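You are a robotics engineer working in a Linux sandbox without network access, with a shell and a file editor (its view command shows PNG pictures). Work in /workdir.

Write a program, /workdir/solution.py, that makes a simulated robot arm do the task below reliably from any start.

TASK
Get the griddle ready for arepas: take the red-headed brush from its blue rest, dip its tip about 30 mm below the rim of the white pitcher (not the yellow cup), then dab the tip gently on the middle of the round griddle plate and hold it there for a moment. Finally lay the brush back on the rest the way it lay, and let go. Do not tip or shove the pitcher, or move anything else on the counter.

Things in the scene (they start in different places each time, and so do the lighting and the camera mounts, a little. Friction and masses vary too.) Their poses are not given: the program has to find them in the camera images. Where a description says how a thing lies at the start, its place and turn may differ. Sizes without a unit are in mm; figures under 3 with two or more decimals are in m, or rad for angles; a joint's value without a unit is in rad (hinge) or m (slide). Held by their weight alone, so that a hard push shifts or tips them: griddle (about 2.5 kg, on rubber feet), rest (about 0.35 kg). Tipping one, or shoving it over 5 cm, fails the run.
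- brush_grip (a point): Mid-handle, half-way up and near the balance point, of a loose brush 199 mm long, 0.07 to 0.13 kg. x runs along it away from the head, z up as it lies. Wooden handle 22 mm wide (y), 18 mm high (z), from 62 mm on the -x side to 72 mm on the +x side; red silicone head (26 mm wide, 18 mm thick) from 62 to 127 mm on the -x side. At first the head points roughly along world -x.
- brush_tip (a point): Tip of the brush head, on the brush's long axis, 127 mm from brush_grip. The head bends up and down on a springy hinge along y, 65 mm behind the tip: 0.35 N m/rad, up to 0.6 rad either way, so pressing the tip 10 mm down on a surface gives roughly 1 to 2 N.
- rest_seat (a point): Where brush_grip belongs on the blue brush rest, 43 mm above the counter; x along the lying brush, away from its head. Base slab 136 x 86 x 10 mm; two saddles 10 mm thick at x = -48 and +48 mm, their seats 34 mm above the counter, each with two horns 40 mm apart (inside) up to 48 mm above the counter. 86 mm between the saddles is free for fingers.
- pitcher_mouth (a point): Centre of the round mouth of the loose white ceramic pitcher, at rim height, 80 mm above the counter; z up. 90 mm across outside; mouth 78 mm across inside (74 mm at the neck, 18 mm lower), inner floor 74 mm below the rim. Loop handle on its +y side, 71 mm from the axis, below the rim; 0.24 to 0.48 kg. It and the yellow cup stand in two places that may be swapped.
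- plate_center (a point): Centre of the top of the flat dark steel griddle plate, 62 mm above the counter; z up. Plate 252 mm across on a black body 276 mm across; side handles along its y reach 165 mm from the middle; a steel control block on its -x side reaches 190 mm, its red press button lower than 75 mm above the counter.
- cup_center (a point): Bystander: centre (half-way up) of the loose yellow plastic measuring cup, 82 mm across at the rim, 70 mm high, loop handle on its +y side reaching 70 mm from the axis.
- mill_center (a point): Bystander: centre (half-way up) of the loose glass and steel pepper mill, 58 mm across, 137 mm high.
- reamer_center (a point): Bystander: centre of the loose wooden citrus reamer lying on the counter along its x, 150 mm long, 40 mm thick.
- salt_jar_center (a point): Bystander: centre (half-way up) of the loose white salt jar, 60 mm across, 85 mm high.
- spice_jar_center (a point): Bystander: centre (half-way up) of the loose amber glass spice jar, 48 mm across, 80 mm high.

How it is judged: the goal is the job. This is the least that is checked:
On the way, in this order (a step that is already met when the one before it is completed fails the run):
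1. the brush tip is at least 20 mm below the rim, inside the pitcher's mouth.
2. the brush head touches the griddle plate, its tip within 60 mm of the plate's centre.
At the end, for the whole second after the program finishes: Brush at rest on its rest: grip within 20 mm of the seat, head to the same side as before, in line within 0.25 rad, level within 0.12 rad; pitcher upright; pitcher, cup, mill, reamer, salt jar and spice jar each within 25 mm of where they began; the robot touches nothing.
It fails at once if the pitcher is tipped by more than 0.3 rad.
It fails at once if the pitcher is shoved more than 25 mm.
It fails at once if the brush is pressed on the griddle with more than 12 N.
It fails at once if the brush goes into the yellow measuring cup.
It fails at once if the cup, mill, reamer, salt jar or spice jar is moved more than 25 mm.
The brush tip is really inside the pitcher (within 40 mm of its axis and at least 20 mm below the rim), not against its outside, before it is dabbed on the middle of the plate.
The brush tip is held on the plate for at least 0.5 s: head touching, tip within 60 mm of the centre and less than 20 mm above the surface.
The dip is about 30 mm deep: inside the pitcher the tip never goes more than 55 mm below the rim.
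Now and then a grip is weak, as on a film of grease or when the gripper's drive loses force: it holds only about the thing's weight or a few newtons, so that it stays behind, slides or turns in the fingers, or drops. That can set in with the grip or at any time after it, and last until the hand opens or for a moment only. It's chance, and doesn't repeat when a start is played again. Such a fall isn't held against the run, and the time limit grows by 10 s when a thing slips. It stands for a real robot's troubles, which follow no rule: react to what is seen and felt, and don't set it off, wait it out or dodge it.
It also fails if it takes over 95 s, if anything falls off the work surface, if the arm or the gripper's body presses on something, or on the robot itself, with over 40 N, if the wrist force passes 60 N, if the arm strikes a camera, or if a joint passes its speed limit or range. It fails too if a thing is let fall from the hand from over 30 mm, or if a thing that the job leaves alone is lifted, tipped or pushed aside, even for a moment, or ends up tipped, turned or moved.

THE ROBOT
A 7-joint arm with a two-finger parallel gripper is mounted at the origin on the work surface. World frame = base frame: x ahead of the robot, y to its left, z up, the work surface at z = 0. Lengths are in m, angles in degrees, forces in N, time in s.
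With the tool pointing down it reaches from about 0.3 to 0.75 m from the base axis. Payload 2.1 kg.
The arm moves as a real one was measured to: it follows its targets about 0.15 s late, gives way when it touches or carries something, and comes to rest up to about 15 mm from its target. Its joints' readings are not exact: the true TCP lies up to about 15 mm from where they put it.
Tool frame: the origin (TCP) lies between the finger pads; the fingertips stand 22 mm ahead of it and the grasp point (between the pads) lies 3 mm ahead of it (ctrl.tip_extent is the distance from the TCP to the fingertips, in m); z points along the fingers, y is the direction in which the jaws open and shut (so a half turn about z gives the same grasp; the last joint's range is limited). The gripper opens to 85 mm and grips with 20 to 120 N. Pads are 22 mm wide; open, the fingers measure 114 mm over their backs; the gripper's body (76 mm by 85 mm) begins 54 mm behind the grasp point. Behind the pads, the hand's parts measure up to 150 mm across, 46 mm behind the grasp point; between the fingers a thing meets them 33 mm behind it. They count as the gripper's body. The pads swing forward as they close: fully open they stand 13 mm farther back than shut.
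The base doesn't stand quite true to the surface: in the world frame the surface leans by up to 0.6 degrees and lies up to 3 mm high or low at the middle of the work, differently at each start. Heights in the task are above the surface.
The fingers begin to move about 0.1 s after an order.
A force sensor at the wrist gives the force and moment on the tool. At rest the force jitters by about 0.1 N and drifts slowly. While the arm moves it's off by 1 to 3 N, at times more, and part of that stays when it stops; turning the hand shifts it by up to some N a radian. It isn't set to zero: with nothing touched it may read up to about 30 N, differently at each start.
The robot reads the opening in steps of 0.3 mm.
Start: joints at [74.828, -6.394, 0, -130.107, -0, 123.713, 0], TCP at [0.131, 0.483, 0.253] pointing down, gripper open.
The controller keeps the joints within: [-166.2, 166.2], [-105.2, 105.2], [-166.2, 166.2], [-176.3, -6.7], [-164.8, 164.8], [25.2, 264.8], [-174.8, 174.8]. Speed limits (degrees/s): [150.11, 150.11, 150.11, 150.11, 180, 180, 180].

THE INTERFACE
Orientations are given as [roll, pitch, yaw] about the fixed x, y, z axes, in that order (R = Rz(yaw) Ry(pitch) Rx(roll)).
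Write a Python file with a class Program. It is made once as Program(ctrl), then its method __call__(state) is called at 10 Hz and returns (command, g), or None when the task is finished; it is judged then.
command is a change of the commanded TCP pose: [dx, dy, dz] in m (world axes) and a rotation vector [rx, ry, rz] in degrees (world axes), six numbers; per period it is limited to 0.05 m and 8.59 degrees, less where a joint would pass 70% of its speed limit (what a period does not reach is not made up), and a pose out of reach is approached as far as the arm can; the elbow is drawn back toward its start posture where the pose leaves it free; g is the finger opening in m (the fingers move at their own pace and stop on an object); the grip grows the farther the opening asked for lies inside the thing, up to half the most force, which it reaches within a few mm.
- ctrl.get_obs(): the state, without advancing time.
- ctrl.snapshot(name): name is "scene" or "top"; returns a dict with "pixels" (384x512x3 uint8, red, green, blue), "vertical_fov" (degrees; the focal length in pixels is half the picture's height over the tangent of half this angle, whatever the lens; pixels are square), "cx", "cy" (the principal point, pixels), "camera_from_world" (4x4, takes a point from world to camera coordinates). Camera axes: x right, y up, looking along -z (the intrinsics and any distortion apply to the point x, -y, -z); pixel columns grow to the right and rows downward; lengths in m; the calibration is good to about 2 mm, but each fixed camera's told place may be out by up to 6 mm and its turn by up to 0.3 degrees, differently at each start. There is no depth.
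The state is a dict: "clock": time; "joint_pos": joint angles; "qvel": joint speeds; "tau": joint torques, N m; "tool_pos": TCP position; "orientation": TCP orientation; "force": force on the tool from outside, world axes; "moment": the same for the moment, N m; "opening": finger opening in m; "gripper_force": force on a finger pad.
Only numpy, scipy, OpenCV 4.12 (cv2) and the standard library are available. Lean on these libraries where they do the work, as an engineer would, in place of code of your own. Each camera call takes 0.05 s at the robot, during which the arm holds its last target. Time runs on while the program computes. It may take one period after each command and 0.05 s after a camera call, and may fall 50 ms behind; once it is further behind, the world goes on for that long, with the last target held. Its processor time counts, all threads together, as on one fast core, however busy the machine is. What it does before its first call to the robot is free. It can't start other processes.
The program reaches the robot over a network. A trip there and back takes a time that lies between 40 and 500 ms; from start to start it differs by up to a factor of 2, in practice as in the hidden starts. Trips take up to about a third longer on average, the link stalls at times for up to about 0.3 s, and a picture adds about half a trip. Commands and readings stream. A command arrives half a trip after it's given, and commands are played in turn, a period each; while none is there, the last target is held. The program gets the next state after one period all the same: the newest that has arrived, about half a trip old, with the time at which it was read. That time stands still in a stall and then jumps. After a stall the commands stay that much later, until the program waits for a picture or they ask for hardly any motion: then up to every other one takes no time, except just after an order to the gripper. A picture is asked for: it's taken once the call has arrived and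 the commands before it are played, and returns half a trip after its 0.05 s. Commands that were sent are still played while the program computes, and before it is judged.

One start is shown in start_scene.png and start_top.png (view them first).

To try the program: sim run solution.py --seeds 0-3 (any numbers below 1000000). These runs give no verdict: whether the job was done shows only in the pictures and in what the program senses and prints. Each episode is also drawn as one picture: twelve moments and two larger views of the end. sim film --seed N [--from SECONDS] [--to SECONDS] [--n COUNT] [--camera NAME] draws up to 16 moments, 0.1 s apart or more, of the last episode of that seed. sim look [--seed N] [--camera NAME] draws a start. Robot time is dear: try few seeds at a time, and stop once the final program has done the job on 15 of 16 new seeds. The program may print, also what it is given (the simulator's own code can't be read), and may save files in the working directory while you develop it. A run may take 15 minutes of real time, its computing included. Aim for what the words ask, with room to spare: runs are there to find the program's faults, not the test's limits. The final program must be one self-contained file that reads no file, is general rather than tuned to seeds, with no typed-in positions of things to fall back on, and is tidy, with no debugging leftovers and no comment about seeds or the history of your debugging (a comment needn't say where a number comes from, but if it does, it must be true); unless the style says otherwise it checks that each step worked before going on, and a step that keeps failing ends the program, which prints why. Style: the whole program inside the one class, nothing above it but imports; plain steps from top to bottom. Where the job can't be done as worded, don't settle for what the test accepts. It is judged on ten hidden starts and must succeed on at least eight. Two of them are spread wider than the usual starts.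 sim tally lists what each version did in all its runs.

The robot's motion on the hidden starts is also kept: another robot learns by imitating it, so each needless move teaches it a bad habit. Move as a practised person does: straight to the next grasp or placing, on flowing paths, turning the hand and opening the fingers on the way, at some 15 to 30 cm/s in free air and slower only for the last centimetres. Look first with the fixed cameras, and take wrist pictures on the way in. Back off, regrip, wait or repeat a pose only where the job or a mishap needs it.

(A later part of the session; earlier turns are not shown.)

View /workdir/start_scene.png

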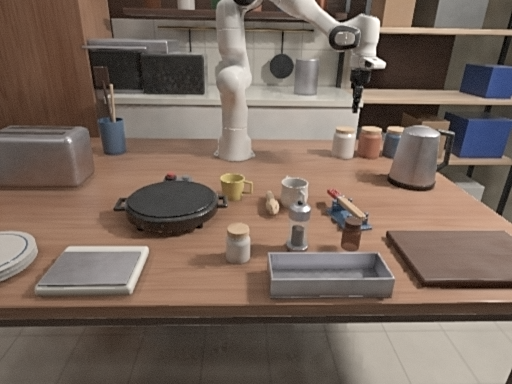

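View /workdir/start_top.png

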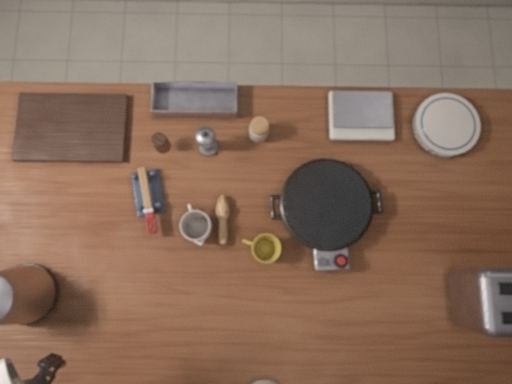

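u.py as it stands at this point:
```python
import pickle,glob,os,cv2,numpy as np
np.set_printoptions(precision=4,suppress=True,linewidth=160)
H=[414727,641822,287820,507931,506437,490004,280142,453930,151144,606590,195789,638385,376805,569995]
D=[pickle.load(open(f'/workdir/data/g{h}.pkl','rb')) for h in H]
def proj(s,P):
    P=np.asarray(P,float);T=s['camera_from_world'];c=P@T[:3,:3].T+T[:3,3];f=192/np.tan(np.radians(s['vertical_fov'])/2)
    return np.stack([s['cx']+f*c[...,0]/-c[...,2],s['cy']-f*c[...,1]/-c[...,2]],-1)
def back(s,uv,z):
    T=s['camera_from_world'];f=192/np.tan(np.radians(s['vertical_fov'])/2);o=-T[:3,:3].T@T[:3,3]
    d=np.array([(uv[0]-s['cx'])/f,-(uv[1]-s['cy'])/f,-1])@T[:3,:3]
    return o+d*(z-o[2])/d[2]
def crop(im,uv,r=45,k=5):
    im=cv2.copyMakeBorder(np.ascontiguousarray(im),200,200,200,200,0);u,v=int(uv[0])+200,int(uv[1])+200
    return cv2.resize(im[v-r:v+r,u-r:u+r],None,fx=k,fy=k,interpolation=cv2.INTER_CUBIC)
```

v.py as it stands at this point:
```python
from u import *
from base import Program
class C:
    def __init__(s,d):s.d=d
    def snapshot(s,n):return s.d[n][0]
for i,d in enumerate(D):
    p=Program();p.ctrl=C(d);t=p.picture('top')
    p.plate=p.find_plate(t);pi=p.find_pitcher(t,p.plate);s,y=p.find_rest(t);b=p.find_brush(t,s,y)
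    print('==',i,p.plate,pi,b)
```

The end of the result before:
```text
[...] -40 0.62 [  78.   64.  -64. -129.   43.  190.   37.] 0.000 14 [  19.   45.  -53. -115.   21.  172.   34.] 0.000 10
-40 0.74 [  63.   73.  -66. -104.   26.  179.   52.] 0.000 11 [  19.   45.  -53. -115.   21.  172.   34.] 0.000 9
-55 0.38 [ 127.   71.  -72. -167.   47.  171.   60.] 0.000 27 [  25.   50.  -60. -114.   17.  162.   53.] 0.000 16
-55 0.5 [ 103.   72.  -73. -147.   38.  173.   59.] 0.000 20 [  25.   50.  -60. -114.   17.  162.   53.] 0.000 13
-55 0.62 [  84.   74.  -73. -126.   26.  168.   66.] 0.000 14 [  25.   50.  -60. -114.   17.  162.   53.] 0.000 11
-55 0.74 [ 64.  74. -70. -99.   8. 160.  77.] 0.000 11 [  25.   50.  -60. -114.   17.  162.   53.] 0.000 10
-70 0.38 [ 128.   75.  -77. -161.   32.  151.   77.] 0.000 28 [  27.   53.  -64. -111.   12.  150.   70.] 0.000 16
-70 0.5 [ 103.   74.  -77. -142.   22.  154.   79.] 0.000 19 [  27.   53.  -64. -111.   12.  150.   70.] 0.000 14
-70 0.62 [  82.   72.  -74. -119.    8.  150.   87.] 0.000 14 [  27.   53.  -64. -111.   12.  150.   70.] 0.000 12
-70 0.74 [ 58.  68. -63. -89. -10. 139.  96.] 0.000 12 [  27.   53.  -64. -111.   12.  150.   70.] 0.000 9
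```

```bash
cd /workdir; cp base.py ex.py; cat >> ex.py <<'E'
    def __init__(self, ctrl):
        self.ctrl=ctrl; self.log=[]; self.shots=[]; self.steps=self.run(); self.cmd=None
    def __call__(self, st):
        self.state=st
        out=next(self.steps,None)
        self.log.append((st,self.cmd.copy(),self.g))
        return out
    def rot(self,p): return Rotation.from_euler('ZYX',[p[3],-p[4],np.pi+p[5]])
    def pose(self):
        a=(Rotation.from_euler('xyz',self.state['orientation'],degrees=True)*Rotation.from_euler('x',np.pi)).as_euler('ZYX')
        return np.r_[self.state['tool_pos'],a*[1,-1,1]]
    def send(self,p):
        d=np.r_[p[:3]-self.cmd[:3],(self.rot(p)*self.rot(self.cmd).inv()).as_rotvec(degrees=True)];self.cmd=p.copy()
        return d,self.g
    def go(self,p,T,wait=8):
        a=self.cmd.copy();n=int(T*10)
        for i in range(1,n+1):
            s=i/n;yield self.send(a+(p-a)*(3*s*s-2*s**3))
        for i in range(wait): yield self.send(p)
        if wait: print('err',((self.pose()-p)*1000).round(1),self.state['joint_pos'].round(),self.state['force'].round(1))
    def snap(self,tag):
        self.shots.append((tag,self.pose(),self.state,self.ctrl.snapshot('top'),self.ctrl.snapshot('scene')))
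    def run(self):
        self.cmd=self.pose();self.cmd[2]=.253;self.cmd[4]=0;self.g=.065
        self.snap('start')
        t=self.picture('top');self.plate=self.find_plate(t);pi=self.find_pitcher(t,self.plate);b,y=self.find_brush(t,*self.find_rest(t))
        G=np.r_[b+[0,0,.005],y,0,0];Z=np.eye(6)[2]
        yield from self.go(G+.06*Z,2.5);self.snap('pre')
        yield from self.go(G,1);self.snap('at')
        self.g=0.
        yield from self.go(G,.5);self.snap('closed');print(self.state)
        yield from self.go(G+.06*Z,.8);self.snap('lift')
        yield from self.go(G+.16*Z,.8,0)
        def tip(P,az,t):
            p=np.r_[P,np.arctan2(P[1],P[0])+np.radians(az),np.radians(t),0];p[:3]-=self.rot(p).apply([-.127,0,.005]);return p
        P=tip(pi,-55,62)
        yield from self.go(P+.08*Z,2.5,0)
        yield from self.go(P+.03*Z,.6);self.snap('predip')
        yield from self.go(P-.03*Z,1);self.snap('dip')
        yield from self.go(P+.08*Z,1,0)
        Q=tip(self.plate,-45,40)
        yield from self.go(Q+.06*Z,2,0)
        yield from self.go(Q+.025*Z,.5);self.snap('predab')
        yield from self.go(Q-.012*Z,1.5);self.snap('dab')
        yield from self.go(Q+.12*Z,1,0)
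        yield from self.go(G+.16*Z,3.5,0)
        yield from self.go(G+.04*Z,1);self.snap('preplace')
        yield from self.go(G,1)
        self.g=.065
        yield from self.go(G,.3)
        yield from self.go(G+.1*Z,1);self.snap('end')
        import pickle
        pickle.dump((self.log,self.shots,(b,y,pi,self.plate)),open(f"/workdir/data/e{int(abs(self.shots[0][3]['camera_from_world'][0][3])*1e7)}.pkl",'wb'))
E
sim run ex.py --seeds 0; sim run ex.py --seeds 4
```

```text
seed 0: ran (43.99 s, 0.07 s of it while the program computed)
  peaks (forces smoothed over 0.04 s; joint_speed as a share of its limit): {'wrist_N': 4.91, 'joint_speed': 0.51}
  printed:
    plate 0.13630848 0.46448043
    pitcher 0.9264194 0.40215936 0.08219453
    rest [0.5018 0.4328] [0.123 0.076] 21.54098129272461 [np.int32(1794)]
    brush [ 0.0009  0.002  -0.0027] -0.5218372344970703
    err [ 0.2  0.1 -3.1 22.4 15.7  1. ] [  49.   32.   -9. -101.    6.  133.   16.] [ 3.9  3.8 -8.3]
    err [ -4.2  -2.1  -1.7  17.7 -12.7   1. ] [  45.   37.   -4. -101.    4.  137.   17.] [ 3.7  3.9 -8.2]
    err [ -3.8  -1.9  -1.7  17.7 -12.4   0.7] [  43.   37.   -3. -101.    3.  137.   18.] [ 3.6  3.4 -7. ]
    {'clock': 9.3417, 'joint_pos': array([  43.39709211,   37.19456983,   -2.77499776, -100.67973954,
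              2.88137253,  137.15217763,   18.03012041]), 'qvel': array([-0.76468585, -0.0218741 ,  0.81962289, -0.02919891, -0.73763037,
           -0.0543179 ,  0.53995058]), 'tau': array([-1.20919818e+00, -4.87576538e+01, -1.10229431e-02,  2.19911119e+01,
           -1.16620991e-01,  2.98219584e+00,  5.48320462e-01]), 'tool_pos': array([0.4989293 , 0.43284092, 0.04632076]), 'orientation': array([-179.96044239,    0.71042516,   21.02198199]), 'force': array([ 3.63320566,  3.3839708 , -6.97779736]), 'moment': array([-0.03894972, -0.07286724, -0.04707366]), 'gripper_force': 58.765729665756226, 'opening': 0.021357}
    err [ 3.6  5.2 -5.  18.4 15.4 12.3] [  43.   32.   -2. -100.    2.  133.   19.] [ 4.   3.8 -9.3]
    err [ -3.    1.3  -7.9  33.3 -24.9 -34.1] [  21.    3.   -6. -138.  -87.  127.  133.] [ 2.9  1.9 -7.4]
    err [ -4.8  -0.2  -5.   38.2 -17.8 -44.3] [  20.   11.   -5. -137.  -92.  127.  141.] [ 2.8  2.2 -7.1]
    err [ -5.1   1.5  -5.7  25.8 -12.3 -30.4] [ -20.   32.  -17. -102.  -46.  153.   83.] [ 2.8  0.7 -7.6]
    err [ -5.4   1.2  -1.4  30.2  -9.7 -31.2] [ -17.   36.  -21. -102.  -46.  157.   86.] [ 2.5  1.2 -5.5]
    err [ -0.8  -1.3  -6.1  -8.8 -12.3 -12.2] [  34.   34.    8. -100.   -7.  133.   26.] [ 3.9  3.7 -8.8]
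    err [ -1.4  -1.9  -2.1  -8.8 -11.7 -11.1] [  37.   38.    4. -100.   -4.  137.   24.] [ 3.4  3.  -4.4]
    err [ -1.4  -2.   -2.4  -8.8 -11.8 -11.8] [  38.   38.    3. -100.   -3.  137.   23.] [ 4.2  3.9 -8. ]
    err [ 4.3  2.3 -4.2 -9.4 22.8 -1.9] [  39.   28.    2. -100.   -2.  129.   23.] [ 4.   4.  -8.1]
seed 0 drawn, picture: /workdir/pics/film_15_0.png
1 run
seed 4: ran (42.38 s, 0.06 s of it while the program computed)
  peaks (forces smoothed over 0.04 s; joint_speed as a share of its limit): {'wrist_N': 3.11, 'joint_speed': 0.66}
  printed:
    plate 0.13453625 0.49883306
    pitcher 0.92490566 0.35632873 0.039942052
    rest [0.5454 0.2782] [0.119 0.074] 26.56505012512207 [np.int32(1853)]
    brush [ 0.0043 -0.      0.0027] -0.6131634712219238
    err [-1.4 -0.8 -3.1 10.4  3.3 -4.6] [  38.   25.  -12. -113.    7.  137.   -6.] [-5.7  0.1 -1.8]
    err [ -4.6  -1.   -2.   16.8 -13.    7.2] [  32.   31.   -6. -113.    5.  142.   -6.] [-5.5  0.1 -1.5]
    err [ -4.   -0.7  -2.   16.7 -12.8   6.9] [  30.   31.   -4. -113.    4.  142.   -5.] [-6.1  0.1 -0.2]
    {'clock': 9.0333, 'joint_pos': array([  30.35181489,   30.54746207,   -3.55686671, -112.65787981,
              3.57304569,  142.35931808,   -4.66226138]), 'qvel': array([-1.1345241 ,  0.00930741,  1.09722806, -0.01039434, -0.96445294,
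            0.00913103,  0.65230482]), 'tau': array([-1.08055765e+00, -4.47934250e+01,  2.02665431e-02,  2.09008165e+01,
           -2.77150725e-01,  3.11233559e+00,  4.84988038e-01]), 'tool_pos': array([0.54576848, 0.27753882, 0.04603939]), 'orientation': array([-179.60230606,    0.73108477,   29.09580572]), 'force': array([-6.10662463,  0.07290412, -0.24291502]), 'moment': array([-0.02151486,  0.28710931, -0.05971094]), 'gripper_force': 58.90455365180969, 'opening': 0.021357}
    err [ 4.7  4.2 -5.  17.3 17.9  7.4] [  29.   25.   -2. -112.    2.  138.   -4.] [-5.8  0.3 -2.8]
    err [ -3.5   1.6  -8.   34.3 -34.1 -30.1] [  -1.  -14.   21. -156.  -83.  130.  135.] [-5.   1.2 -3.5]
    err [ -4.7   1.1  -7.3  33.2 -36.1 -33.8] [   7.   -3.   14. -155.  -92.  126.  146.] [-5.   1.2 -3.6]
    err [ -4.8   0.5  -5.1  17.8 -16.  -28.1] [ -11.   18.  -10. -120.  -64.  154.   98.] [-4.8  1.4 -3.5]
    err [ -6.    0.2  -1.5  18.4 -12.4 -29.6] [  -9.   22.  -13. -120.  -68.  156.  104.] [-5.   1.4 -1.5]
    err [ -2.4   0.4  -5.7 -15.  -17.5   7.5] [  21.   27.    7. -112.   -4.  138.    2.] [-6.   0.3 -2.7]
    err [ -2.1  -1.7  -2.2  -8.5 -15.1  -5.8] [  24.   31.    3. -112.   -3.  142.    1.] [-6.1  0.2 -1.4]
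    err [ -2.   -1.7  -2.4  -8.5 -15.   -5.8] [  24.   31.    3. -112.   -3.  142.    1.] [-5.7  0.1 -1.8]
    err [  4.5   0.9  -4.1  -9.3  20.4 -10.6] [  25.   21.    2. -112.   -2.  134.    0.] [-5.8  0.5 -1.9]
seed 4 drawn, picture: /workdir/pics/film_16_4.png
1 run
```

View /workdir/pics/film_15_0.png

```bash
cd /workdir; cat > v.py <<'E'
from u import *
rows=[]
for h in (H[0],H[4]):
    log,sh,ob=pickle.load(open(f'data/e{h}.pkl','rb'))
    for k in (3,4):
        r=[]
        for s in sh:
            if s[0] in('pre','lift','predip','dip','predab','dab'):
                c=crop(s[k]['pixels'][...,::-1],proj(s[k],s[1][:3]),56,3);cv2.circle(c,(169,169),2,(0,255,0),-1);r.append(c)
        rows.append(np.hstack(r))
cv2.imwrite('pics/z.png',np.vstack(rows))
for i,(st,c,g) in enumerate(log):
    if i<75 or 215<i<255 or i>320: print(i,round(st['clock'],2),(c[:3]*1000).round(),((st['tool_pos']-c[:3])*1000).round(1),st['force'].round(1),st['moment'].round(2),g,round(st['opening'],4),round(st['gripper_force']))
E
python3 v.py
```

View /workdir/pics/z.png

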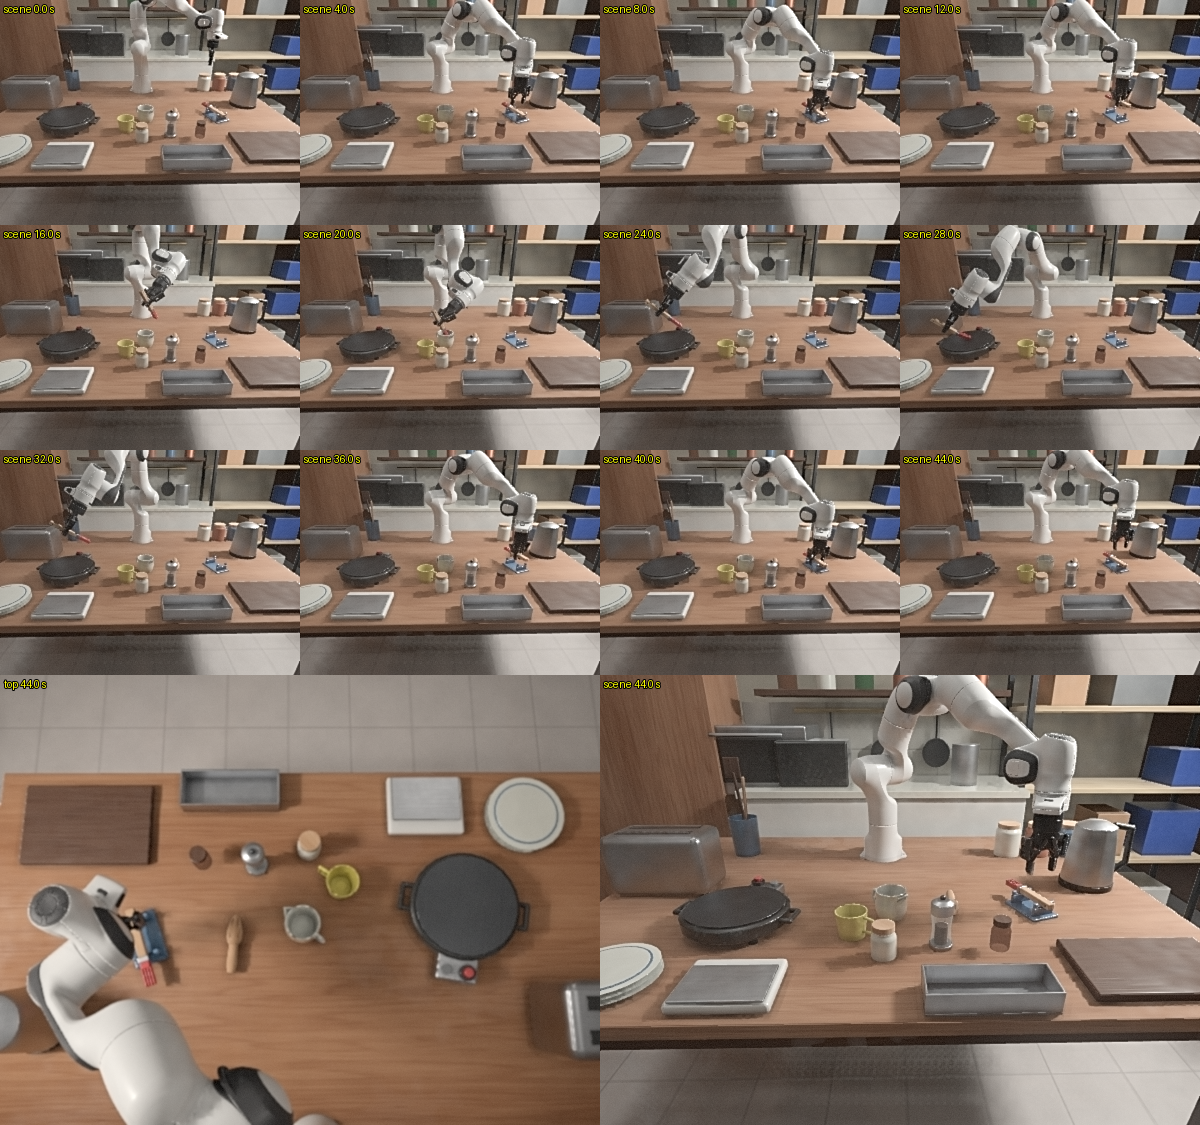

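```text
0 0.0 [133. 482. 252.] [-2.   1.  -1.4] [-5.8 -0.5 -1.7] [ 0.01  0.18 -0.06] 0.065 0.0854 0
1 1.13 [138. 479. 250.] [-7.6  3.7  0.6] [-5.7 -0.5 -1.6] [ 0.    0.17 -0.06] 0.065 0.0854 0
2 1.22 [147. 474. 247.] [-16.6   8.1   3.7] [-5.7 -0.7 -1.7] [ 0.01  0.19 -0.06] 0.065 0.0854 0
3 1.34 [160. 468. 243.] [-28.7  14.    7.9] [-5.8 -0.5 -1.8] [ 0.01  0.19 -0.07] 0.065 0.0854 0
4 1.44 [174. 461. 238.] [-43.5  21.2  13. ] [-5.8 -0.4 -1.6] [ 0.02  0.2  -0.07] 0.065 0.0742 0
5 1.54 [192. 453. 232.] [-59.   29.   18.7] [-6.5 -0.5 -1.9] [ 0.04  0.24 -0.06] 0.065 0.0651 0
6 1.64 [211. 443. 225.] [-72.2  35.2  23.7] [-6.7 -0.3 -1.2] [ 0.05  0.25 -0.07] 0.065 0.0651 0
7 1.74 [232. 433. 218.] [-82.8  39.3  27.6] [-6.3 -0.4 -2.2] [ 0.04  0.22 -0.07] 0.065 0.0651 0
8 1.82 [255. 422. 210.] [-94.1  44.3  31.7] [-5.6 -0.2 -1.7] [ 0.05  0.21 -0.06] 0.065 0.0651 0
9 1.93 [278. 411. 202.] [-101.9   48.    34.5] [-5.  -0.7 -0.9] [ 0.06  0.19 -0.06] 0.065 0.0651 0
10 2.04 [303. 399. 193.] [-105.2   49.4   35.6] [-6.2 -0.3 -0.9] [ 0.06  0.2  -0.08] 0.065 0.0651 0
11 2.15 [328. 386. 185.] [-108.2   50.6   36.7] [-6.9  1.3 -1.3] [ 0.06  0.2  -0.08] 0.065 0.0651 0
12 2.23 [353. 374. 176.] [-117.    54.6   39.9] [-6.4 -0.4 -0.9] [ 0.05  0.18 -0.06] 0.065 0.0651 0
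13 2.33 [378. 362. 168.] [-119.2   55.1   41. ] [-6.9  0.5 -1.3] [ 0.05  0.18 -0.08] 0.065 0.0651 0
14 2.44 [402. 350. 159.] [-115.8   52.6   40. ] [-5.9 -0.1 -1.1] [ 0.05  0.18 -0.08] 0.065 0.0651 0
15 2.54 [426. 339. 151.] [-115.4   50.4   39. ] [-6.9 -0.3 -1.3] [ 0.06  0.18 -0.06] 0.065 0.0651 0
16 2.65 [448. 328. 143.] [-112.    45.8   36.9] [-5.8 -0.8 -0.6] [ 0.02  0.17 -0.08] 0.065 0.0651 0
17 2.74 [470. 317. 136.] [-111.6   44.2   37.2] [-6.3  0.5 -1.4] [ 0.06  0.18 -0.06] 0.065 0.0651 0
18 2.84 [489. 308. 129.] [-107.8   41.9   36.8] [-5.5  1.2 -1.6] [ 0.06  0.21 -0.07] 0.065 0.0651 0
19 2.94 [506. 299. 123.] [-103.4   39.6   35.4] [-5.7  2.5 -1.2] [ 0.07  0.19 -0.07] 0.065 0.0651 0
20 3.03 [521. 292. 118.] [-99.   37.7  33.8] [-6.5  0.6 -2.7] [ 0.07  0.2  -0.07] 0.065 0.0651 0
21 3.11 [533. 286. 114.] [-94.9  35.6  32.4] [-6.7  0.6 -1.9] [ 0.07  0.19 -0.07] 0.065 0.0651 0
22 3.23 [542. 282. 111.] [-77.5  26.8  26.2] [-5.   0.3 -2.5] [ 0.05  0.16 -0.06] 0.065 0.0651 0
23 3.34 [548. 279. 109.] [-62.3  19.4  20.6] [-4.7 -0.5 -1.5] [ 0.04  0.17 -0.06] 0.065 0.0651 0
24 3.42 [550. 278. 108.] [-49.7  13.7  16. ] [-3.6 -0.5 -2.4] [ 0.04  0.15 -0.07] 0.065 0.0651 0
25 3.52 [550. 278. 108.] [-34.2   6.8  10.4] [-6.3  0.3 -1.7] [ 0.06  0.14 -0.06] 0.065 0.0651 0
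26 3.63 [550. 278. 108.] [-20.1   0.7   5.3] [-5.5  1.  -2.3] [ 0.05  0.14 -0.07] 0.065 0.0651 0
27 3.74 [550. 278. 108.] [-9.6 -3.3  1.3] [-5.3  0.  -1.8] [ 0.05  0.14 -0.07] 0.065 0.0651 0
28 3.84 [550. 278. 108.] [-3.6 -4.8 -1.3] [-5.6  0.2 -1.4] [ 0.05  0.14 -0.07] 0.065 0.0651 0
29 3.94 [550. 278. 108.] [-1.1 -4.3 -2.5] [-5.7  0.1 -2.1] [ 0.05  0.16 -0.07] 0.065 0.0651 0
30 3.97 [550. 278. 108.] [-0.9 -4.  -2.7] [-5.7 -0.  -2.1] [ 0.06  0.15 -0.06] 0.065 0.0651 0
31 3.97 [550. 278. 108.] [-0.9 -4.  -2.7] [-5.7 -0.  -2.1] [ 0.06  0.15 -0.06] 0.065 0.0651 0
32 4.23 [550. 278. 108.] [-1.4 -0.9 -2.9] [-5.6  0.1 -1.7] [ 0.05  0.18 -0.06] 0.065 0.0651 0
33 4.34 [550. 278. 106.] [-1.4 -0.8 -1.4] [-5.7  0.1 -1.8] [ 0.04  0.18 -0.07] 0.065 0.0651 0
34 5.28 [550. 278. 102.] [-1.6  0.9  2.6] [-5.8  0.4 -1.7] [ 0.04  0.17 -0.06] 0.065 0.0651 0
35 5.38 [550. 278.  95.] [-1.6  0.9  9.3] [-5.8  0.4 -1.7] [ 0.03  0.18 -0.05] 0.065 0.0651 0
36 5.48 [550. 278.  87.] [-1.6  0.9 17.5] [-5.7  0.4 -1.7] [ 0.04  0.16 -0.06] 0.065 0.0651 0
37 5.58 [550. 278.  78.] [-1.7  1.  26.2] [-5.6  0.6 -1.4] [ 0.03  0.18 -0.05] 0.065 0.0651 0
38 5.68 [550. 278.  69.] [-2.2  0.9 34. ] [-5.5  0.5 -0.9] [ 0.05  0.15 -0.06] 0.065 0.0651 0
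39 5.78 [550. 278.  61.] [-3.4  0.2 38.4] [-6.  -0.  -0.7] [ 0.06  0.15 -0.05] 0.065 0.0651 0
40 5.88 [550. 278.  54.] [-5.  -0.8 38. ] [-6.5 -0.1 -1.4] [ 0.03  0.17 -0.06] 0.065 0.0651 0
41 5.97 [550. 278.  50.] [-5.3 -1.1 34.8] [-5.1 -0.3 -1.6] [ 0.03  0.14 -0.04] 0.065 0.0651 0
42 6.07 [550. 278.  48.] [-5.4 -1.1 27.7] [-5.4  0.3 -1.8] [ 0.04  0.14 -0.06] 0.065 0.0651 0
43 6.18 [550. 278.  48.] [-5.5 -1.2 16.8] [-6.   0.3 -1.7] [ 0.04  0.15 -0.06] 0.065 0.0651 0
44 6.28 [550. 278.  48.] [-5.5 -1.3  8.9] [-6.6  0.1 -1.8] [ 0.05  0.14 -0.07] 0.065 0.0651 0
45 6.38 [550. 278.  48.] [-5.6 -1.4  2.7] [-5.4  0.1 -2. ] [ 0.03  0.16 -0.07] 0.065 0.0651 0
46 6.47 [550. 278.  48.] [-5.5 -1.5 -0.7] [-6.1  0.  -2.5] [ 0.04  0.16 -0.06] 0.065 0.0651 0
47 6.58 [550. 278.  48.] [-5.4 -1.4 -2.3] [-5.8  0.5 -1.9] [ 0.04  0.15 -0.06] 0.065 0.0651 0
48 6.68 [550. 278.  48.] [-5.  -1.1 -2.1] [-5.9  0.3 -1.5] [ 0.05  0.14 -0.05] 0.065 0.0651 0
49 6.78 [550. 278.  48.] [-4.6 -1.  -1.9] [-5.7  0.3 -1.6] [ 0.04  0.13 -0.06] 0.065 0.0651 0
50 6.88 [550. 278.  48.] [-4.6 -1.  -1.9] [-5.5  0.3 -1.6] [ 0.04  0.15 -0.07] 0.065 0.0651 0
51 6.97 [550. 278.  48.] [-4.6 -1.  -2. ] [-5.5  0.1 -1.5] [ 0.04  0.14 -0.06] 0.0 0.0651 0
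52 7.83 [550. 278.  48.] [-4.6 -1.  -2.2] [-5.6  0.2 -1.7] [ 0.05  0.14 -0.06] 0.0 0.0651 0
53 7.93 [550. 278.  48.] [-4.6 -1.  -2.2] [-5.7  0.3 -1.7] [ 0.04  0.14 -0.06] 0.0 0.0651 0
54 8.03 [550. 278.  48.] [-4.6 -1.  -2.2] [-5.7  0.3 -1.6] [ 0.04  0.14 -0.06] 0.0 0.0651 0
55 8.13 [550. 278.  48.] [-4.6 -0.9 -2.2] [-5.6  0.3 -1.9] [ 0.03  0.13 -0.05] 0.0 0.0532 0
56 8.23 [550. 278.  48.] [-4.5 -1.  -2.2] [-5.3 -0.  -1.4] [-0.05  0.09 -0.06] 0.0 0.038 0
57 8.33 [550. 278.  48.] [-4.2 -1.3 -2.1] [-5.6  0.4 -1.4] [-0.04  0.1  -0.07] 0.0 0.0231 0
58 8.44 [550. 278.  48.] [-3.8 -0.8 -1.6] [-5.9  0.6 -2.7] [ 0.04  0.16 -0.05] 0.0 0.0214 59
59 8.54 [550. 278.  48.] [-4.  -0.6 -1.9] [-5.9  0.4 -2.2] [ 0.03  0.16 -0.05] 0.0 0.0214 59
60 8.62 [550. 278.  48.] [-4.  -0.7 -1.9] [-5.6  0.4 -1.8] [ 0.05  0.14 -0.06] 0.0 0.0214 59
61 8.72 [550. 278.  48.] [-4.  -0.7 -1.9] [-5.8  0.4 -1.1] [ 0.04  0.17 -0.06] 0.0 0.0214 59
62 8.82 [550. 278.  48.] [-4.  -0.7 -1.9] [-6.1  0.1 -0.6] [-0.01  0.25 -0.05] 0.0 0.0214 59
63 8.93 [550. 278.  48.] [-4.  -0.7 -2. ] [-6.2  0.1 -0.3] [-0.02  0.28 -0.06] 0.0 0.0214 59
64 9.03 [550. 278.  51.] [-4.  -0.7 -4.5] [-6.1  0.1 -0.2] [-0.02  0.29 -0.06] 0.0 0.0214 59
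65 9.84 [550. 278.  57.] [ -3.9  -0.6 -11.4] [-6.4  0.  -0. ] [-0.04  0.3  -0.05] 0.0 0.0214 59
66 9.96 [550. 278.  67.] [ -3.9  -0.6 -21. ] [-6.3 -0.1 -0.1] [-0.03  0.3  -0.05] 0.0 0.0214 59
67 10.05 [550. 278.  78.] [ -3.9  -0.6 -32. ] [-6.5 -0.  -0.2] [-0.03  0.29 -0.05] 0.0 0.0214 59
68 10.17 [550. 278.  89.] [ -3.7  -0.5 -42.8] [-5.9  0.1 -2.9] [ 0.03  0.15 -0.06] 0.0 0.0214 59
69 10.26 [550. 278.  99.] [ -2.3   0.1 -51.3] [-5.9  0.4 -3.1] [ 0.03  0.15 -0.06] 0.0 0.0214 59
70 10.36 [550. 278. 105.] [  0.6   1.6 -53.8] [-5.8  0.5 -4.6] [ 0.03  0.16 -0.06] 0.0 0.0214 59
71 10.45 [550. 278. 108.] [  4.    3.4 -48.6] [-5.8  0.6 -3.8] [ 0.02  0.17 -0.07] 0.0 0.0214 59
72 10.56 [550. 278. 108.] [  6.3   4.9 -35.9] [-5.2 -0.1 -3.8] [ 0.03  0.16 -0.06] 0.0 0.0214 59
73 10.66 [550. 278. 108.] [  6.6   5.2 -23.4] [-6.2  0.2 -2.6] [ 0.03  0.18 -0.05] 0.0 0.0214 59
74 10.77 [550. 278. 108.] [  6.2   5.1 -12. ] [-5.7 -0.4 -2.6] [ 0.02  0.19 -0.06] 0.0 0.0214 59
216 28.74 [ 608. -275.  221.] [ -3.1  -0.5 -83.9] [-4.7  0.9 -2.8] [ 1.05  0.54 -0.09] 0.0 0.0214 59
217 28.84 [ 608. -275.  239.] [  1.1  -1.4 -93.8] [-4.6  1.8 -4.9] [ 1.08  0.54 -0.06] 0.0 0.0214 59
218 28.94 [ 608. -275.  254.] [  5.4  -1.9 -93.9] [-5.1  1.9 -3.7] [ 1.08  0.58 -0.1 ] 0.0 0.0214 59
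219 29.05 [ 608. -275.  264.] [  9.7  -2.8 -82.2] [-4.9  1.2 -3.1] [ 1.02  0.52 -0.05] 0.0 0.0214 59
220 29.15 [ 608. -275.  267.] [ 11.5  -4.  -63.9] [-4.8  2.2 -3.6] [ 0.98  0.54 -0.06] 0.0 0.0214 59
221 29.23 [ 608. -274.  267.] [ 12.1  -5.3 -46.1] [-5.3  0.7 -3.3] [ 0.98  0.54 -0.07] 0.0 0.0214 59
222 29.35 [ 608. -270.  267.] [ 11.8  -8.2 -24.3] [-5.3  0.5 -2.9] [ 0.98  0.54 -0.06] 0.0 0.0214 59
223 29.43 [ 607. -264.  266.] [ 11.6 -13.9 -12.9] [-4.1  2.  -2.3] [ 0.97  0.53 -0.07] 0.0 0.0214 59
224 29.54 [ 606. -255.  265.] [ 11.  -22.   -1.5] [-4.5  1.2 -2.5] [ 0.97  0.53 -0.06] 0.0 0.0214 59
225 29.65 [ 605. -244.  264.] [ 11.2 -31.9   1.6] [-4.6  1.3 -3.1] [ 0.96  0.53 -0.07] 0.0 0.0214 59
226 29.75 [ 604. -232.  263.] [ 11.6 -42.5   0.5] [-4.6  0.4 -3.4] [ 0.98  0.55 -0.07] 0.0 0.0214 59
227 29.85 [ 602. -218.  261.] [ 12.8 -52.8  -0.7] [-4.1  0.4 -3.1] [ 0.97  0.54 -0.08] 0.0 0.0214 59
228 29.92 [ 600. -202.  260.] [ 14.4 -64.6  -0.2] [-4.6  0.8 -3.5] [ 0.96  0.55 -0.08] 0.0 0.0214 59
229 30.05 [ 598. -184.  258.] [ 15.2 -70.7   0.5] [-4.2  0.7 -3. ] [ 0.95  0.54 -0.06] 0.0 0.0214 59
230 30.14 [ 597. -165.  256.] [ 15.3 -79.6   1.8] [-5.3  0.5 -3.3] [ 0.92  0.55 -0.08] 0.0 0.0214 59
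231 30.24 [ 594. -146.  254.] [ 15.4 -86.5   2.9] [-4.4  1.6 -3. ] [ 0.89  0.57 -0.07] 0.0 0.0214 59
232 30.35 [ 592. -125.  251.] [ 15.4 -92.7   3.8] [-4.9  2.3 -4. ] [ 0.84  0.6  -0.07] 0.0 0.0214 59
233 30.45 [ 590. -103.  249.] [ 16.  -99.3   4.2] [-3.9  0.6 -3.7] [ 0.8   0.62 -0.06] 0.0 0.0214 59
234 30.56 [588. -80. 247.] [  16.5 -102.6    4.2] [-4.8  0.8 -3. ] [ 0.75  0.63 -0.04] 0.0 0.0214 59
235 30.64 [585. -57. 244.] [  17.2 -109.6    4.8] [-4.8  1.3 -3.7] [ 0.7   0.65 -0.08] 0.0 0.0214 59
236 30.76 [583. -34. 242.] [  17.  -109.1    4.8] [-5.3 -0.1 -2.1] [ 0.63  0.67 -0.06] 0.0 0.0214 59
237 30.84 [580. -10. 239.] [  17.4 -114.6    5.6] [-6.1  1.7 -1.8] [ 0.57  0.67 -0.06] 0.0 0.0214 59
238 30.95 [578.  13. 236.] [  17.1 -113.8    5.9] [-3.9  1.4 -3.5] [ 0.51  0.69 -0.05] 0.0 0.0214 59
239 31.04 [575.  37. 234.] [  17.7 -116.     6.5] [-6.   1.9 -3.2] [ 0.46  0.7  -0.05] 0.0 0.0214 59
240 31.15 [573.  60. 231.] [  18.3 -113.6    6.6] [-4.5  2.3 -2.4] [ 0.39  0.69 -0.06] 0.0 0.0214 59
241 31.24 [570.  83. 229.] [  19.6 -114.5    7.1] [-5.   0.2 -2.9] [ 0.32  0.69 -0.04] 0.0 0.0214 59
242 31.34 [568. 106. 227.] [  20.  -112.9    7. ] [-5.  1. -2.] [ 0.25  0.66 -0.03] 0.0 0.0214 59
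243 31.45 [566. 128. 224.] [  17.7 -108.7    5.9] [-6.1  1.6 -3.8] [ 0.21  0.64 -0.04] 0.0 0.0214 59
244 31.55 [563. 149. 222.] [  14.4 -106.     5.4] [-5.3  0.5 -3. ] [ 0.17  0.66 -0.05] 0.0 0.0214 59
245 31.65 [561. 168. 220.] [  11.4 -102.9    7. ] [-8.2  1.3 -2.2] [ 0.14  0.62 -0.04] 0.0 0.0214 59
246 31.75 [559. 187. 218.] [  9.1 -99.2   9. ] [-6.4  1.4 -2.5] [ 0.09  0.58 -0.04] 0.0 0.0214 59
247 31.85 [557. 205. 216.] [  7.7 -94.6   9.5] [-5.1  0.4 -2.1] [ 0.07  0.54 -0.03] 0.0 0.0214 59
248 31.95 [556. 221. 214.] [  7.  -89.2   8.6] [-4.9  0.1 -3.7] [ 0.05  0.5  -0.04] 0.0 0.0214 59
249 32.06 [554. 235. 213.] [  6.4 -81.2   6.9] [-5.6  0.4 -2.5] [ 0.03  0.45 -0.04] 0.0 0.0214 59
250 32.14 [553. 248. 211.] [  6.5 -78.    6.1] [-6.2  1.9 -4.4] [ 0.03  0.42 -0.04] 0.0 0.0214 59
251 32.25 [552. 258. 210.] [  5.9 -69.6   4.8] [-5.3  0.2 -3.2] [ 0.01  0.39 -0.05] 0.0 0.0214 59
252 32.35 [551. 267. 209.] [  5.1 -61.1   4. ] [-4.6 -0.  -2.1] [ 0.01  0.34 -0.04] 0.0 0.0214 59
253 32.45 [550. 273. 209.] [  4.1 -51.2   2.9] [-6.   1.2 -4.2] [ 0.03  0.32 -0.05] 0.0 0.0214 59
254 32.55 [550. 277. 208.] [  3.  -40.5   1.7] [-6.7  0.1 -2.9] [ 0.03  0.28 -0.04] 0.0 0.0214 59
```

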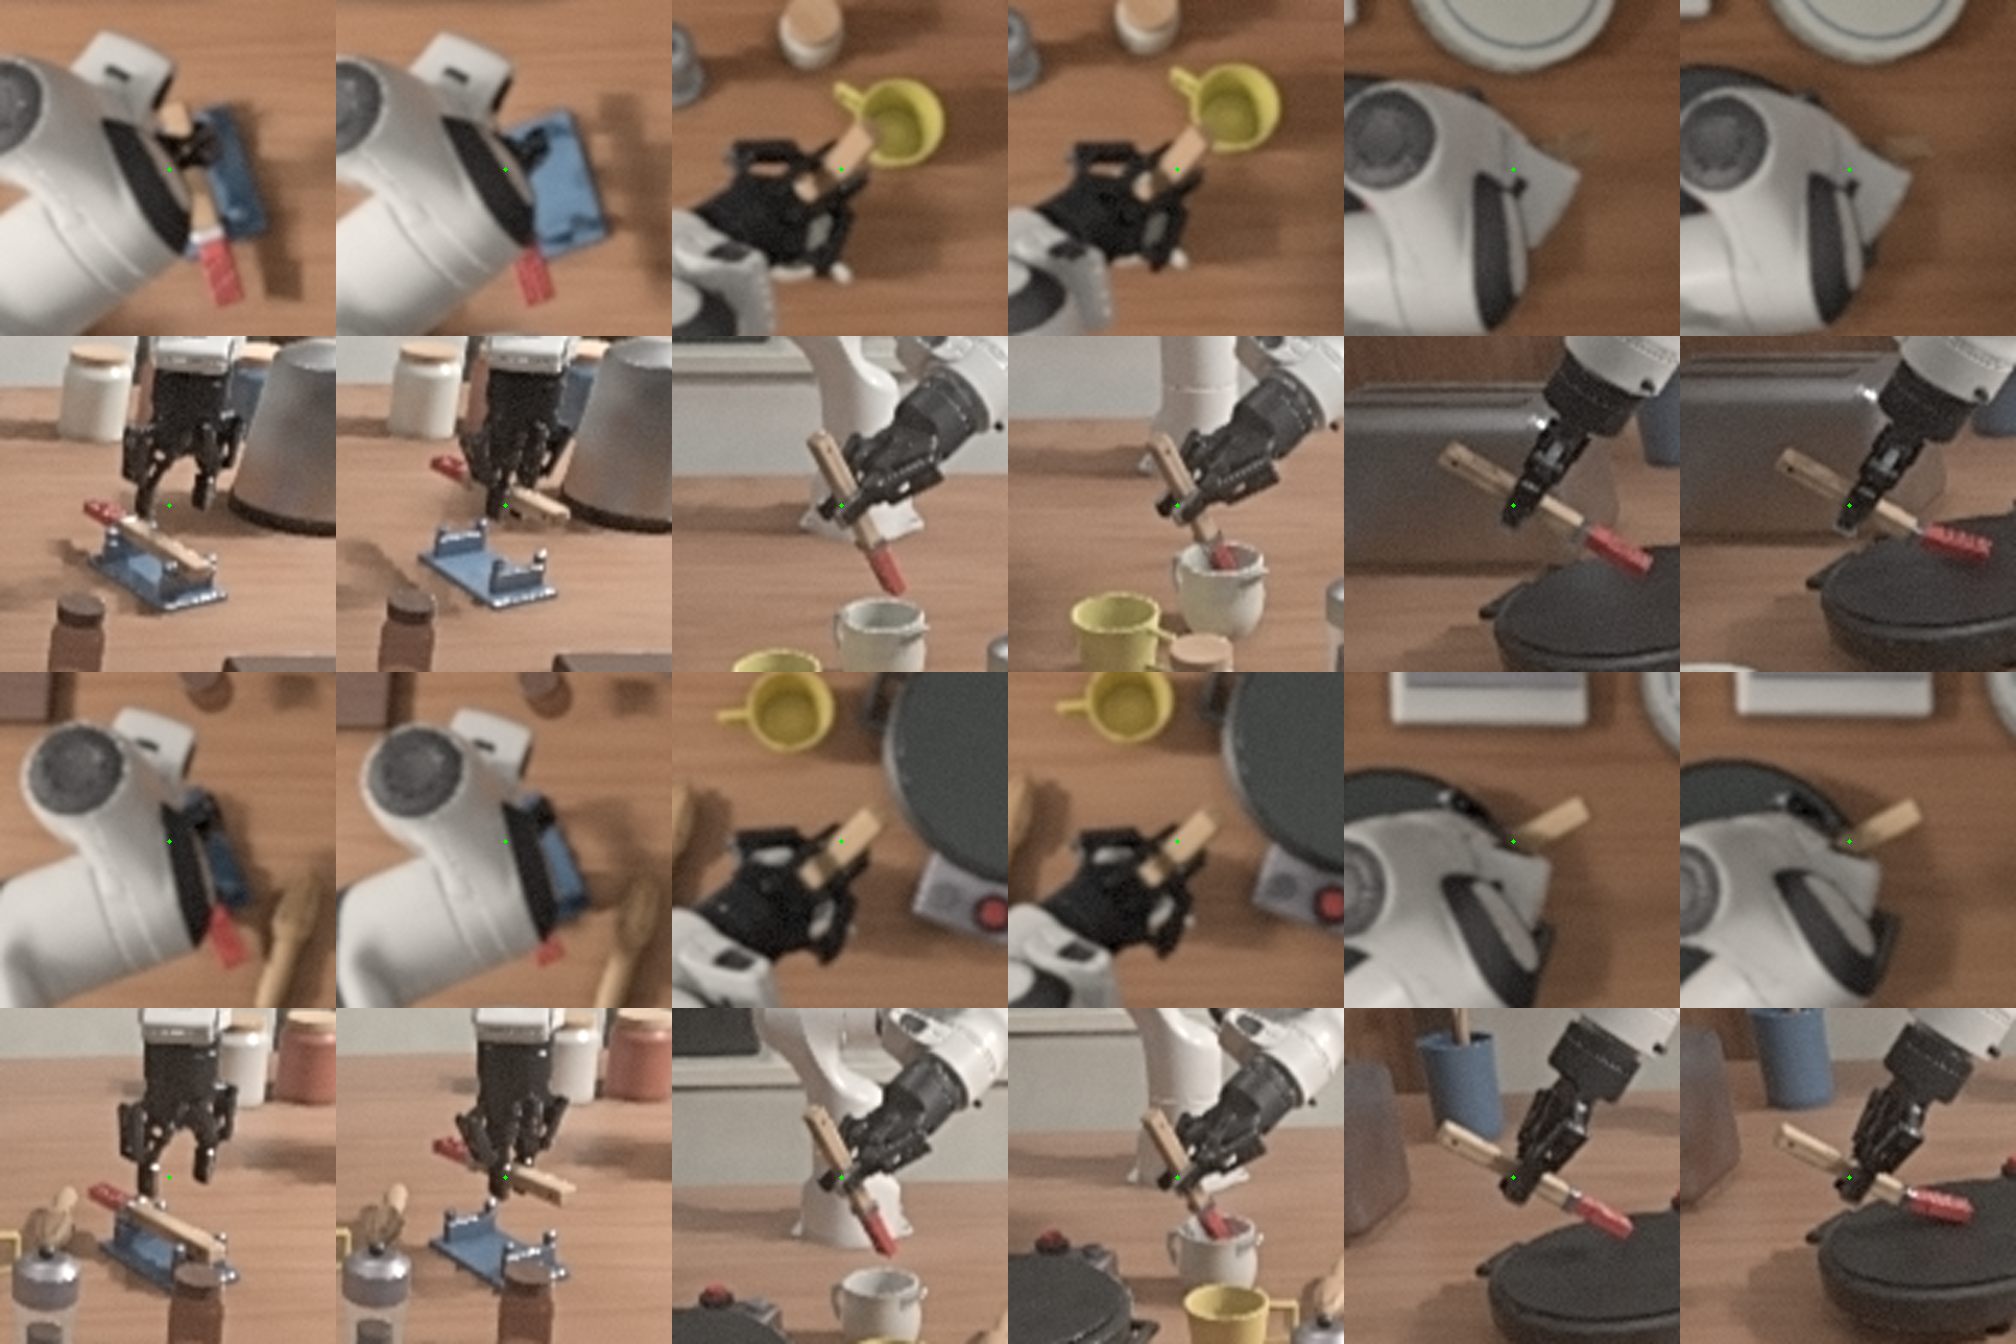

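```bash
cd /workdir; cat > v.py <<'E'
from u import *
rows=[]
for h in (H[0],H[4]):
    log,sh,ob=pickle.load(open(f'data/e{h}.pkl','rb'))
    for k in (3,4):
        r=[]
        def uv(s):
            l=np.log(s['pixels'].astype('f4')+40);return l[...,0]-l[...,1],l[...,1]-l[...,2]
        for s in sh:
            if s[0] in('start','lift','predip','dip','predab','dab'):
                u,v=uv(s[k]);X,Y=np.meshgrid(np.arange(.2,.7,.01),np.arange(-.5,.5,.01));p=proj(s[k],np.dstack([X,Y,0*X])).astype(int)
                if s[0]=='start':
                    tu,tv=np.median(u[p[...,1],p[...,0]]),np.median(v[p[...,1],p[...,0]]);a,b=proj(s[k],ob[2]).astype(int)
                    nu,nv=np.median(u[b-3:b+4,a-5:a+6]),np.median(v[b-3:b+4,a-5:a+6]);print(tu,tv,nu,nv)
                m=.75*(u-tu)-(v-tv)
                r.append(crop((m*700+110).clip(0,255).astype('u1'),proj(s[k],s[1][:3] if s[0]!='start' else ob[0]),56,3))
        rows.append(np.hstack(r))
cv2.imwrite('pics/z.png',np.vstack(rows))
r=[]
for h in (H[0],H[4]):
    log,sh,ob=pickle.load(open(f'data/e{h}.pkl','rb'));s=sh[1]
    from scipy.spatial.transform import Rotation as Ro
    R=Ro.from_euler('xyz',s[2]['orientation'],degrees=True)
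    Y,Z=np.meshgrid(np.arange(-.1,.1,.00025),np.arange(-.16,.04,.00025))
    im=cv2.remap(s[4]['pixels'][...,::-1].copy(),proj(s[4],np.dstack([0*Y,-Y,Z])@R.as_matrix().T+s[1][:3]).astype('f4'),None,cv2.INTER_CUBIC)
    im[::80]=(0,160,0);im[:,::80]=(0,160,0);im[640]=(0,0,255);r.append(im)
cv2.imwrite('pics/z2.png',np.hstack(r))
E
python3 v.py
```

View /workdir/pics/z.png

View /workdir/pics/z2.png

```text
0.2393632 0.20566893 0.0119047165 0.06609011
0.17627954 0.13685894 0.018692017 0.063789845
0.22060871 0.18739748 0.018018246 0.037504196
0.17798328 0.13353157 0.034094334 0.04473591
```

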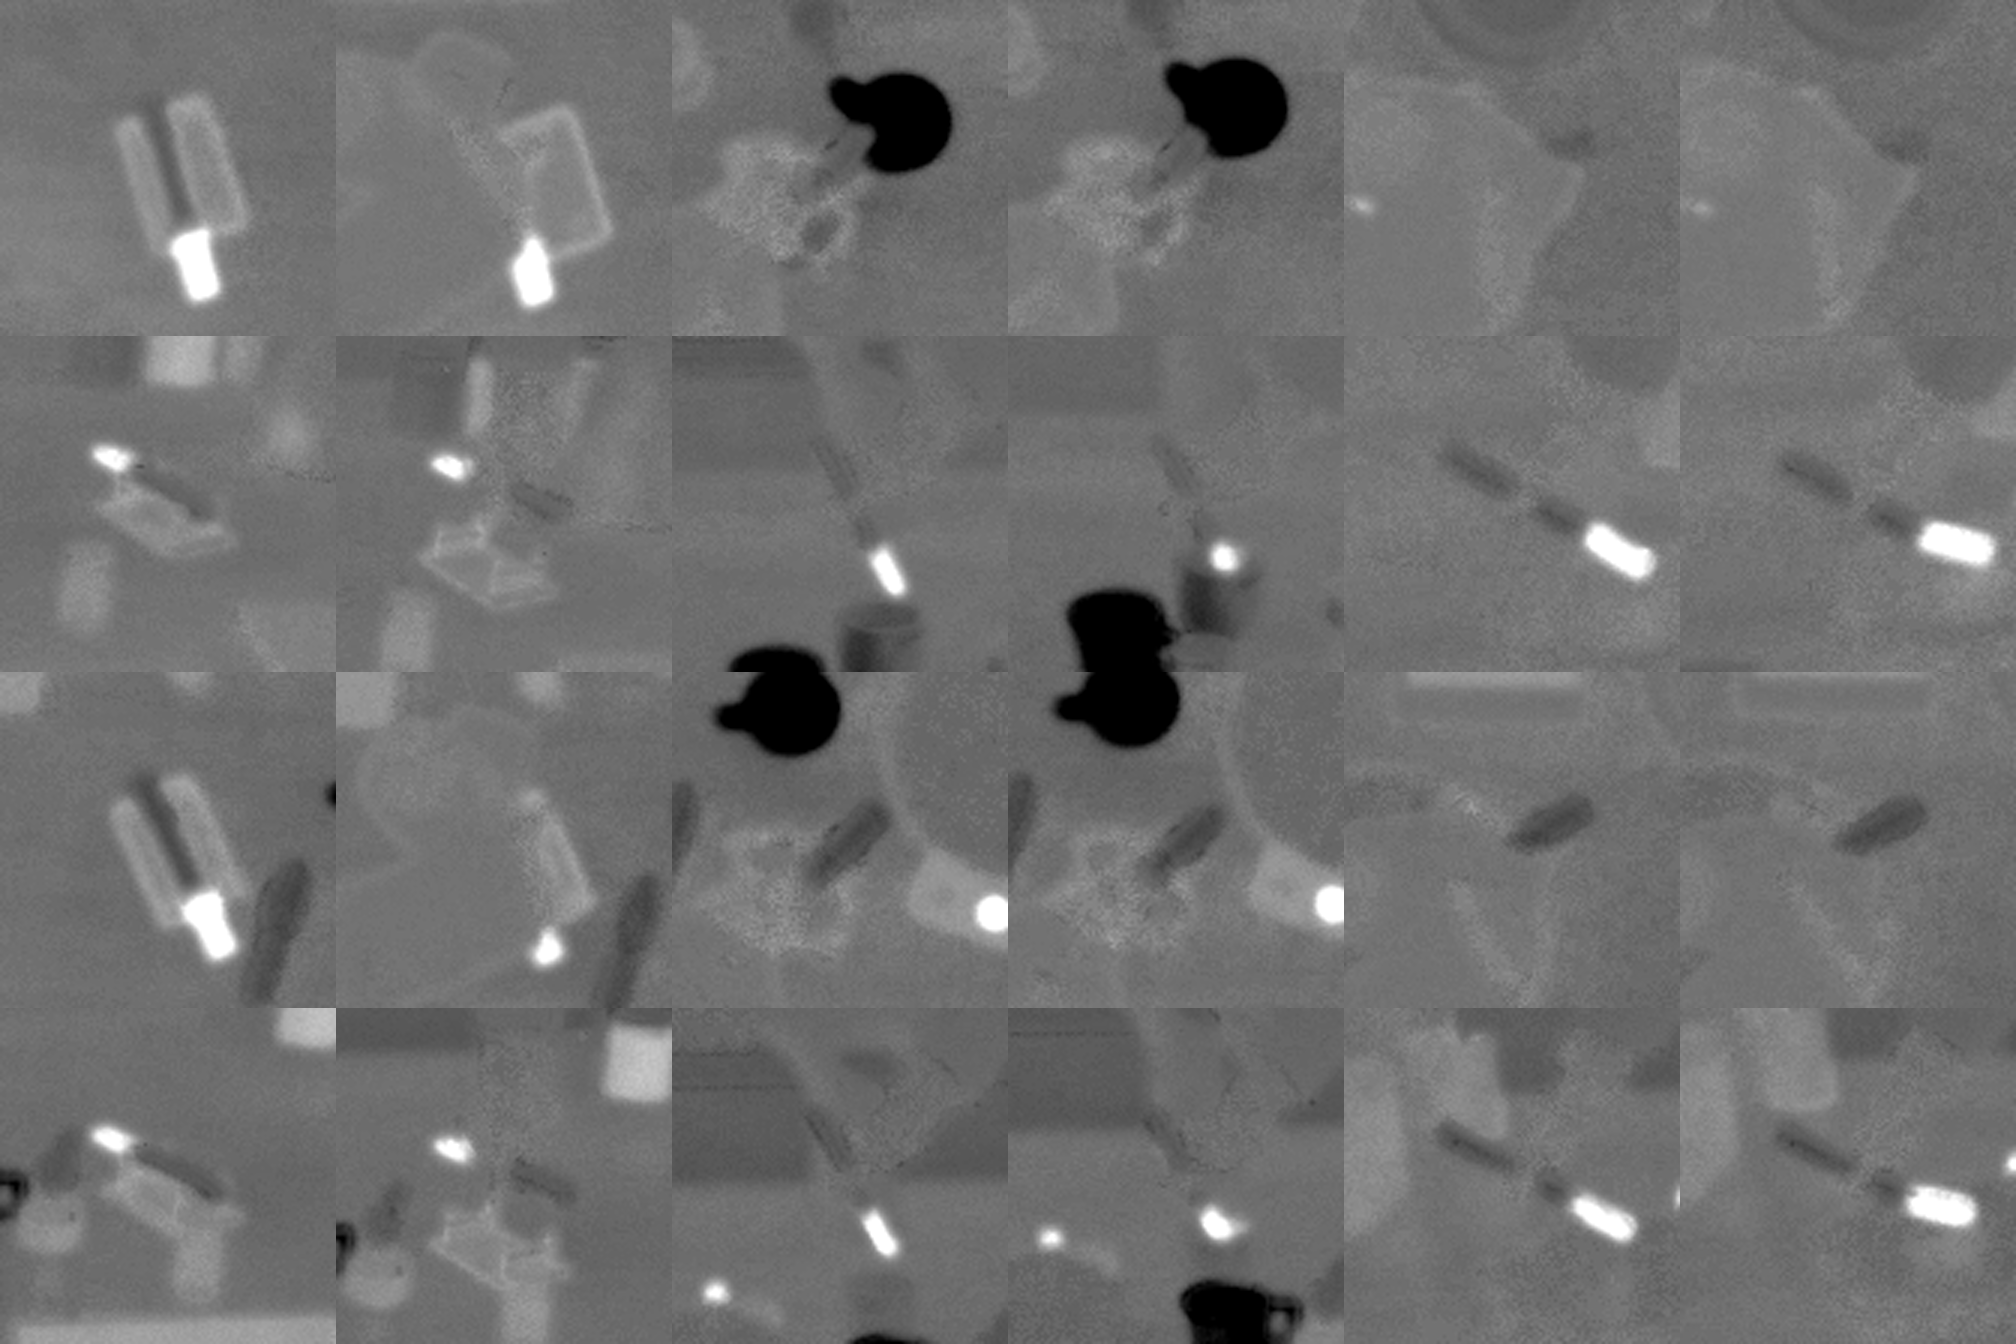

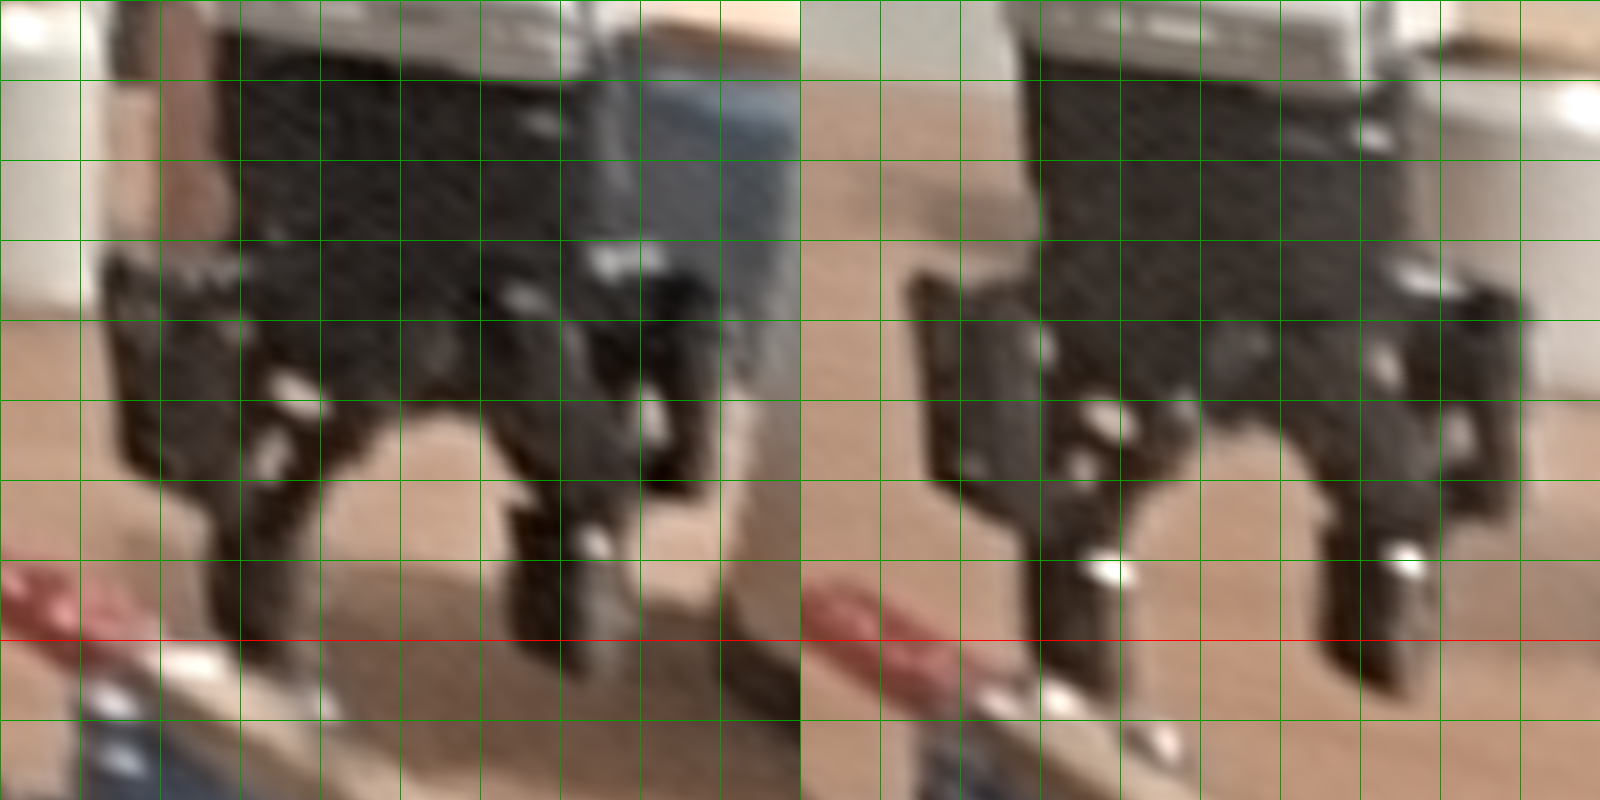

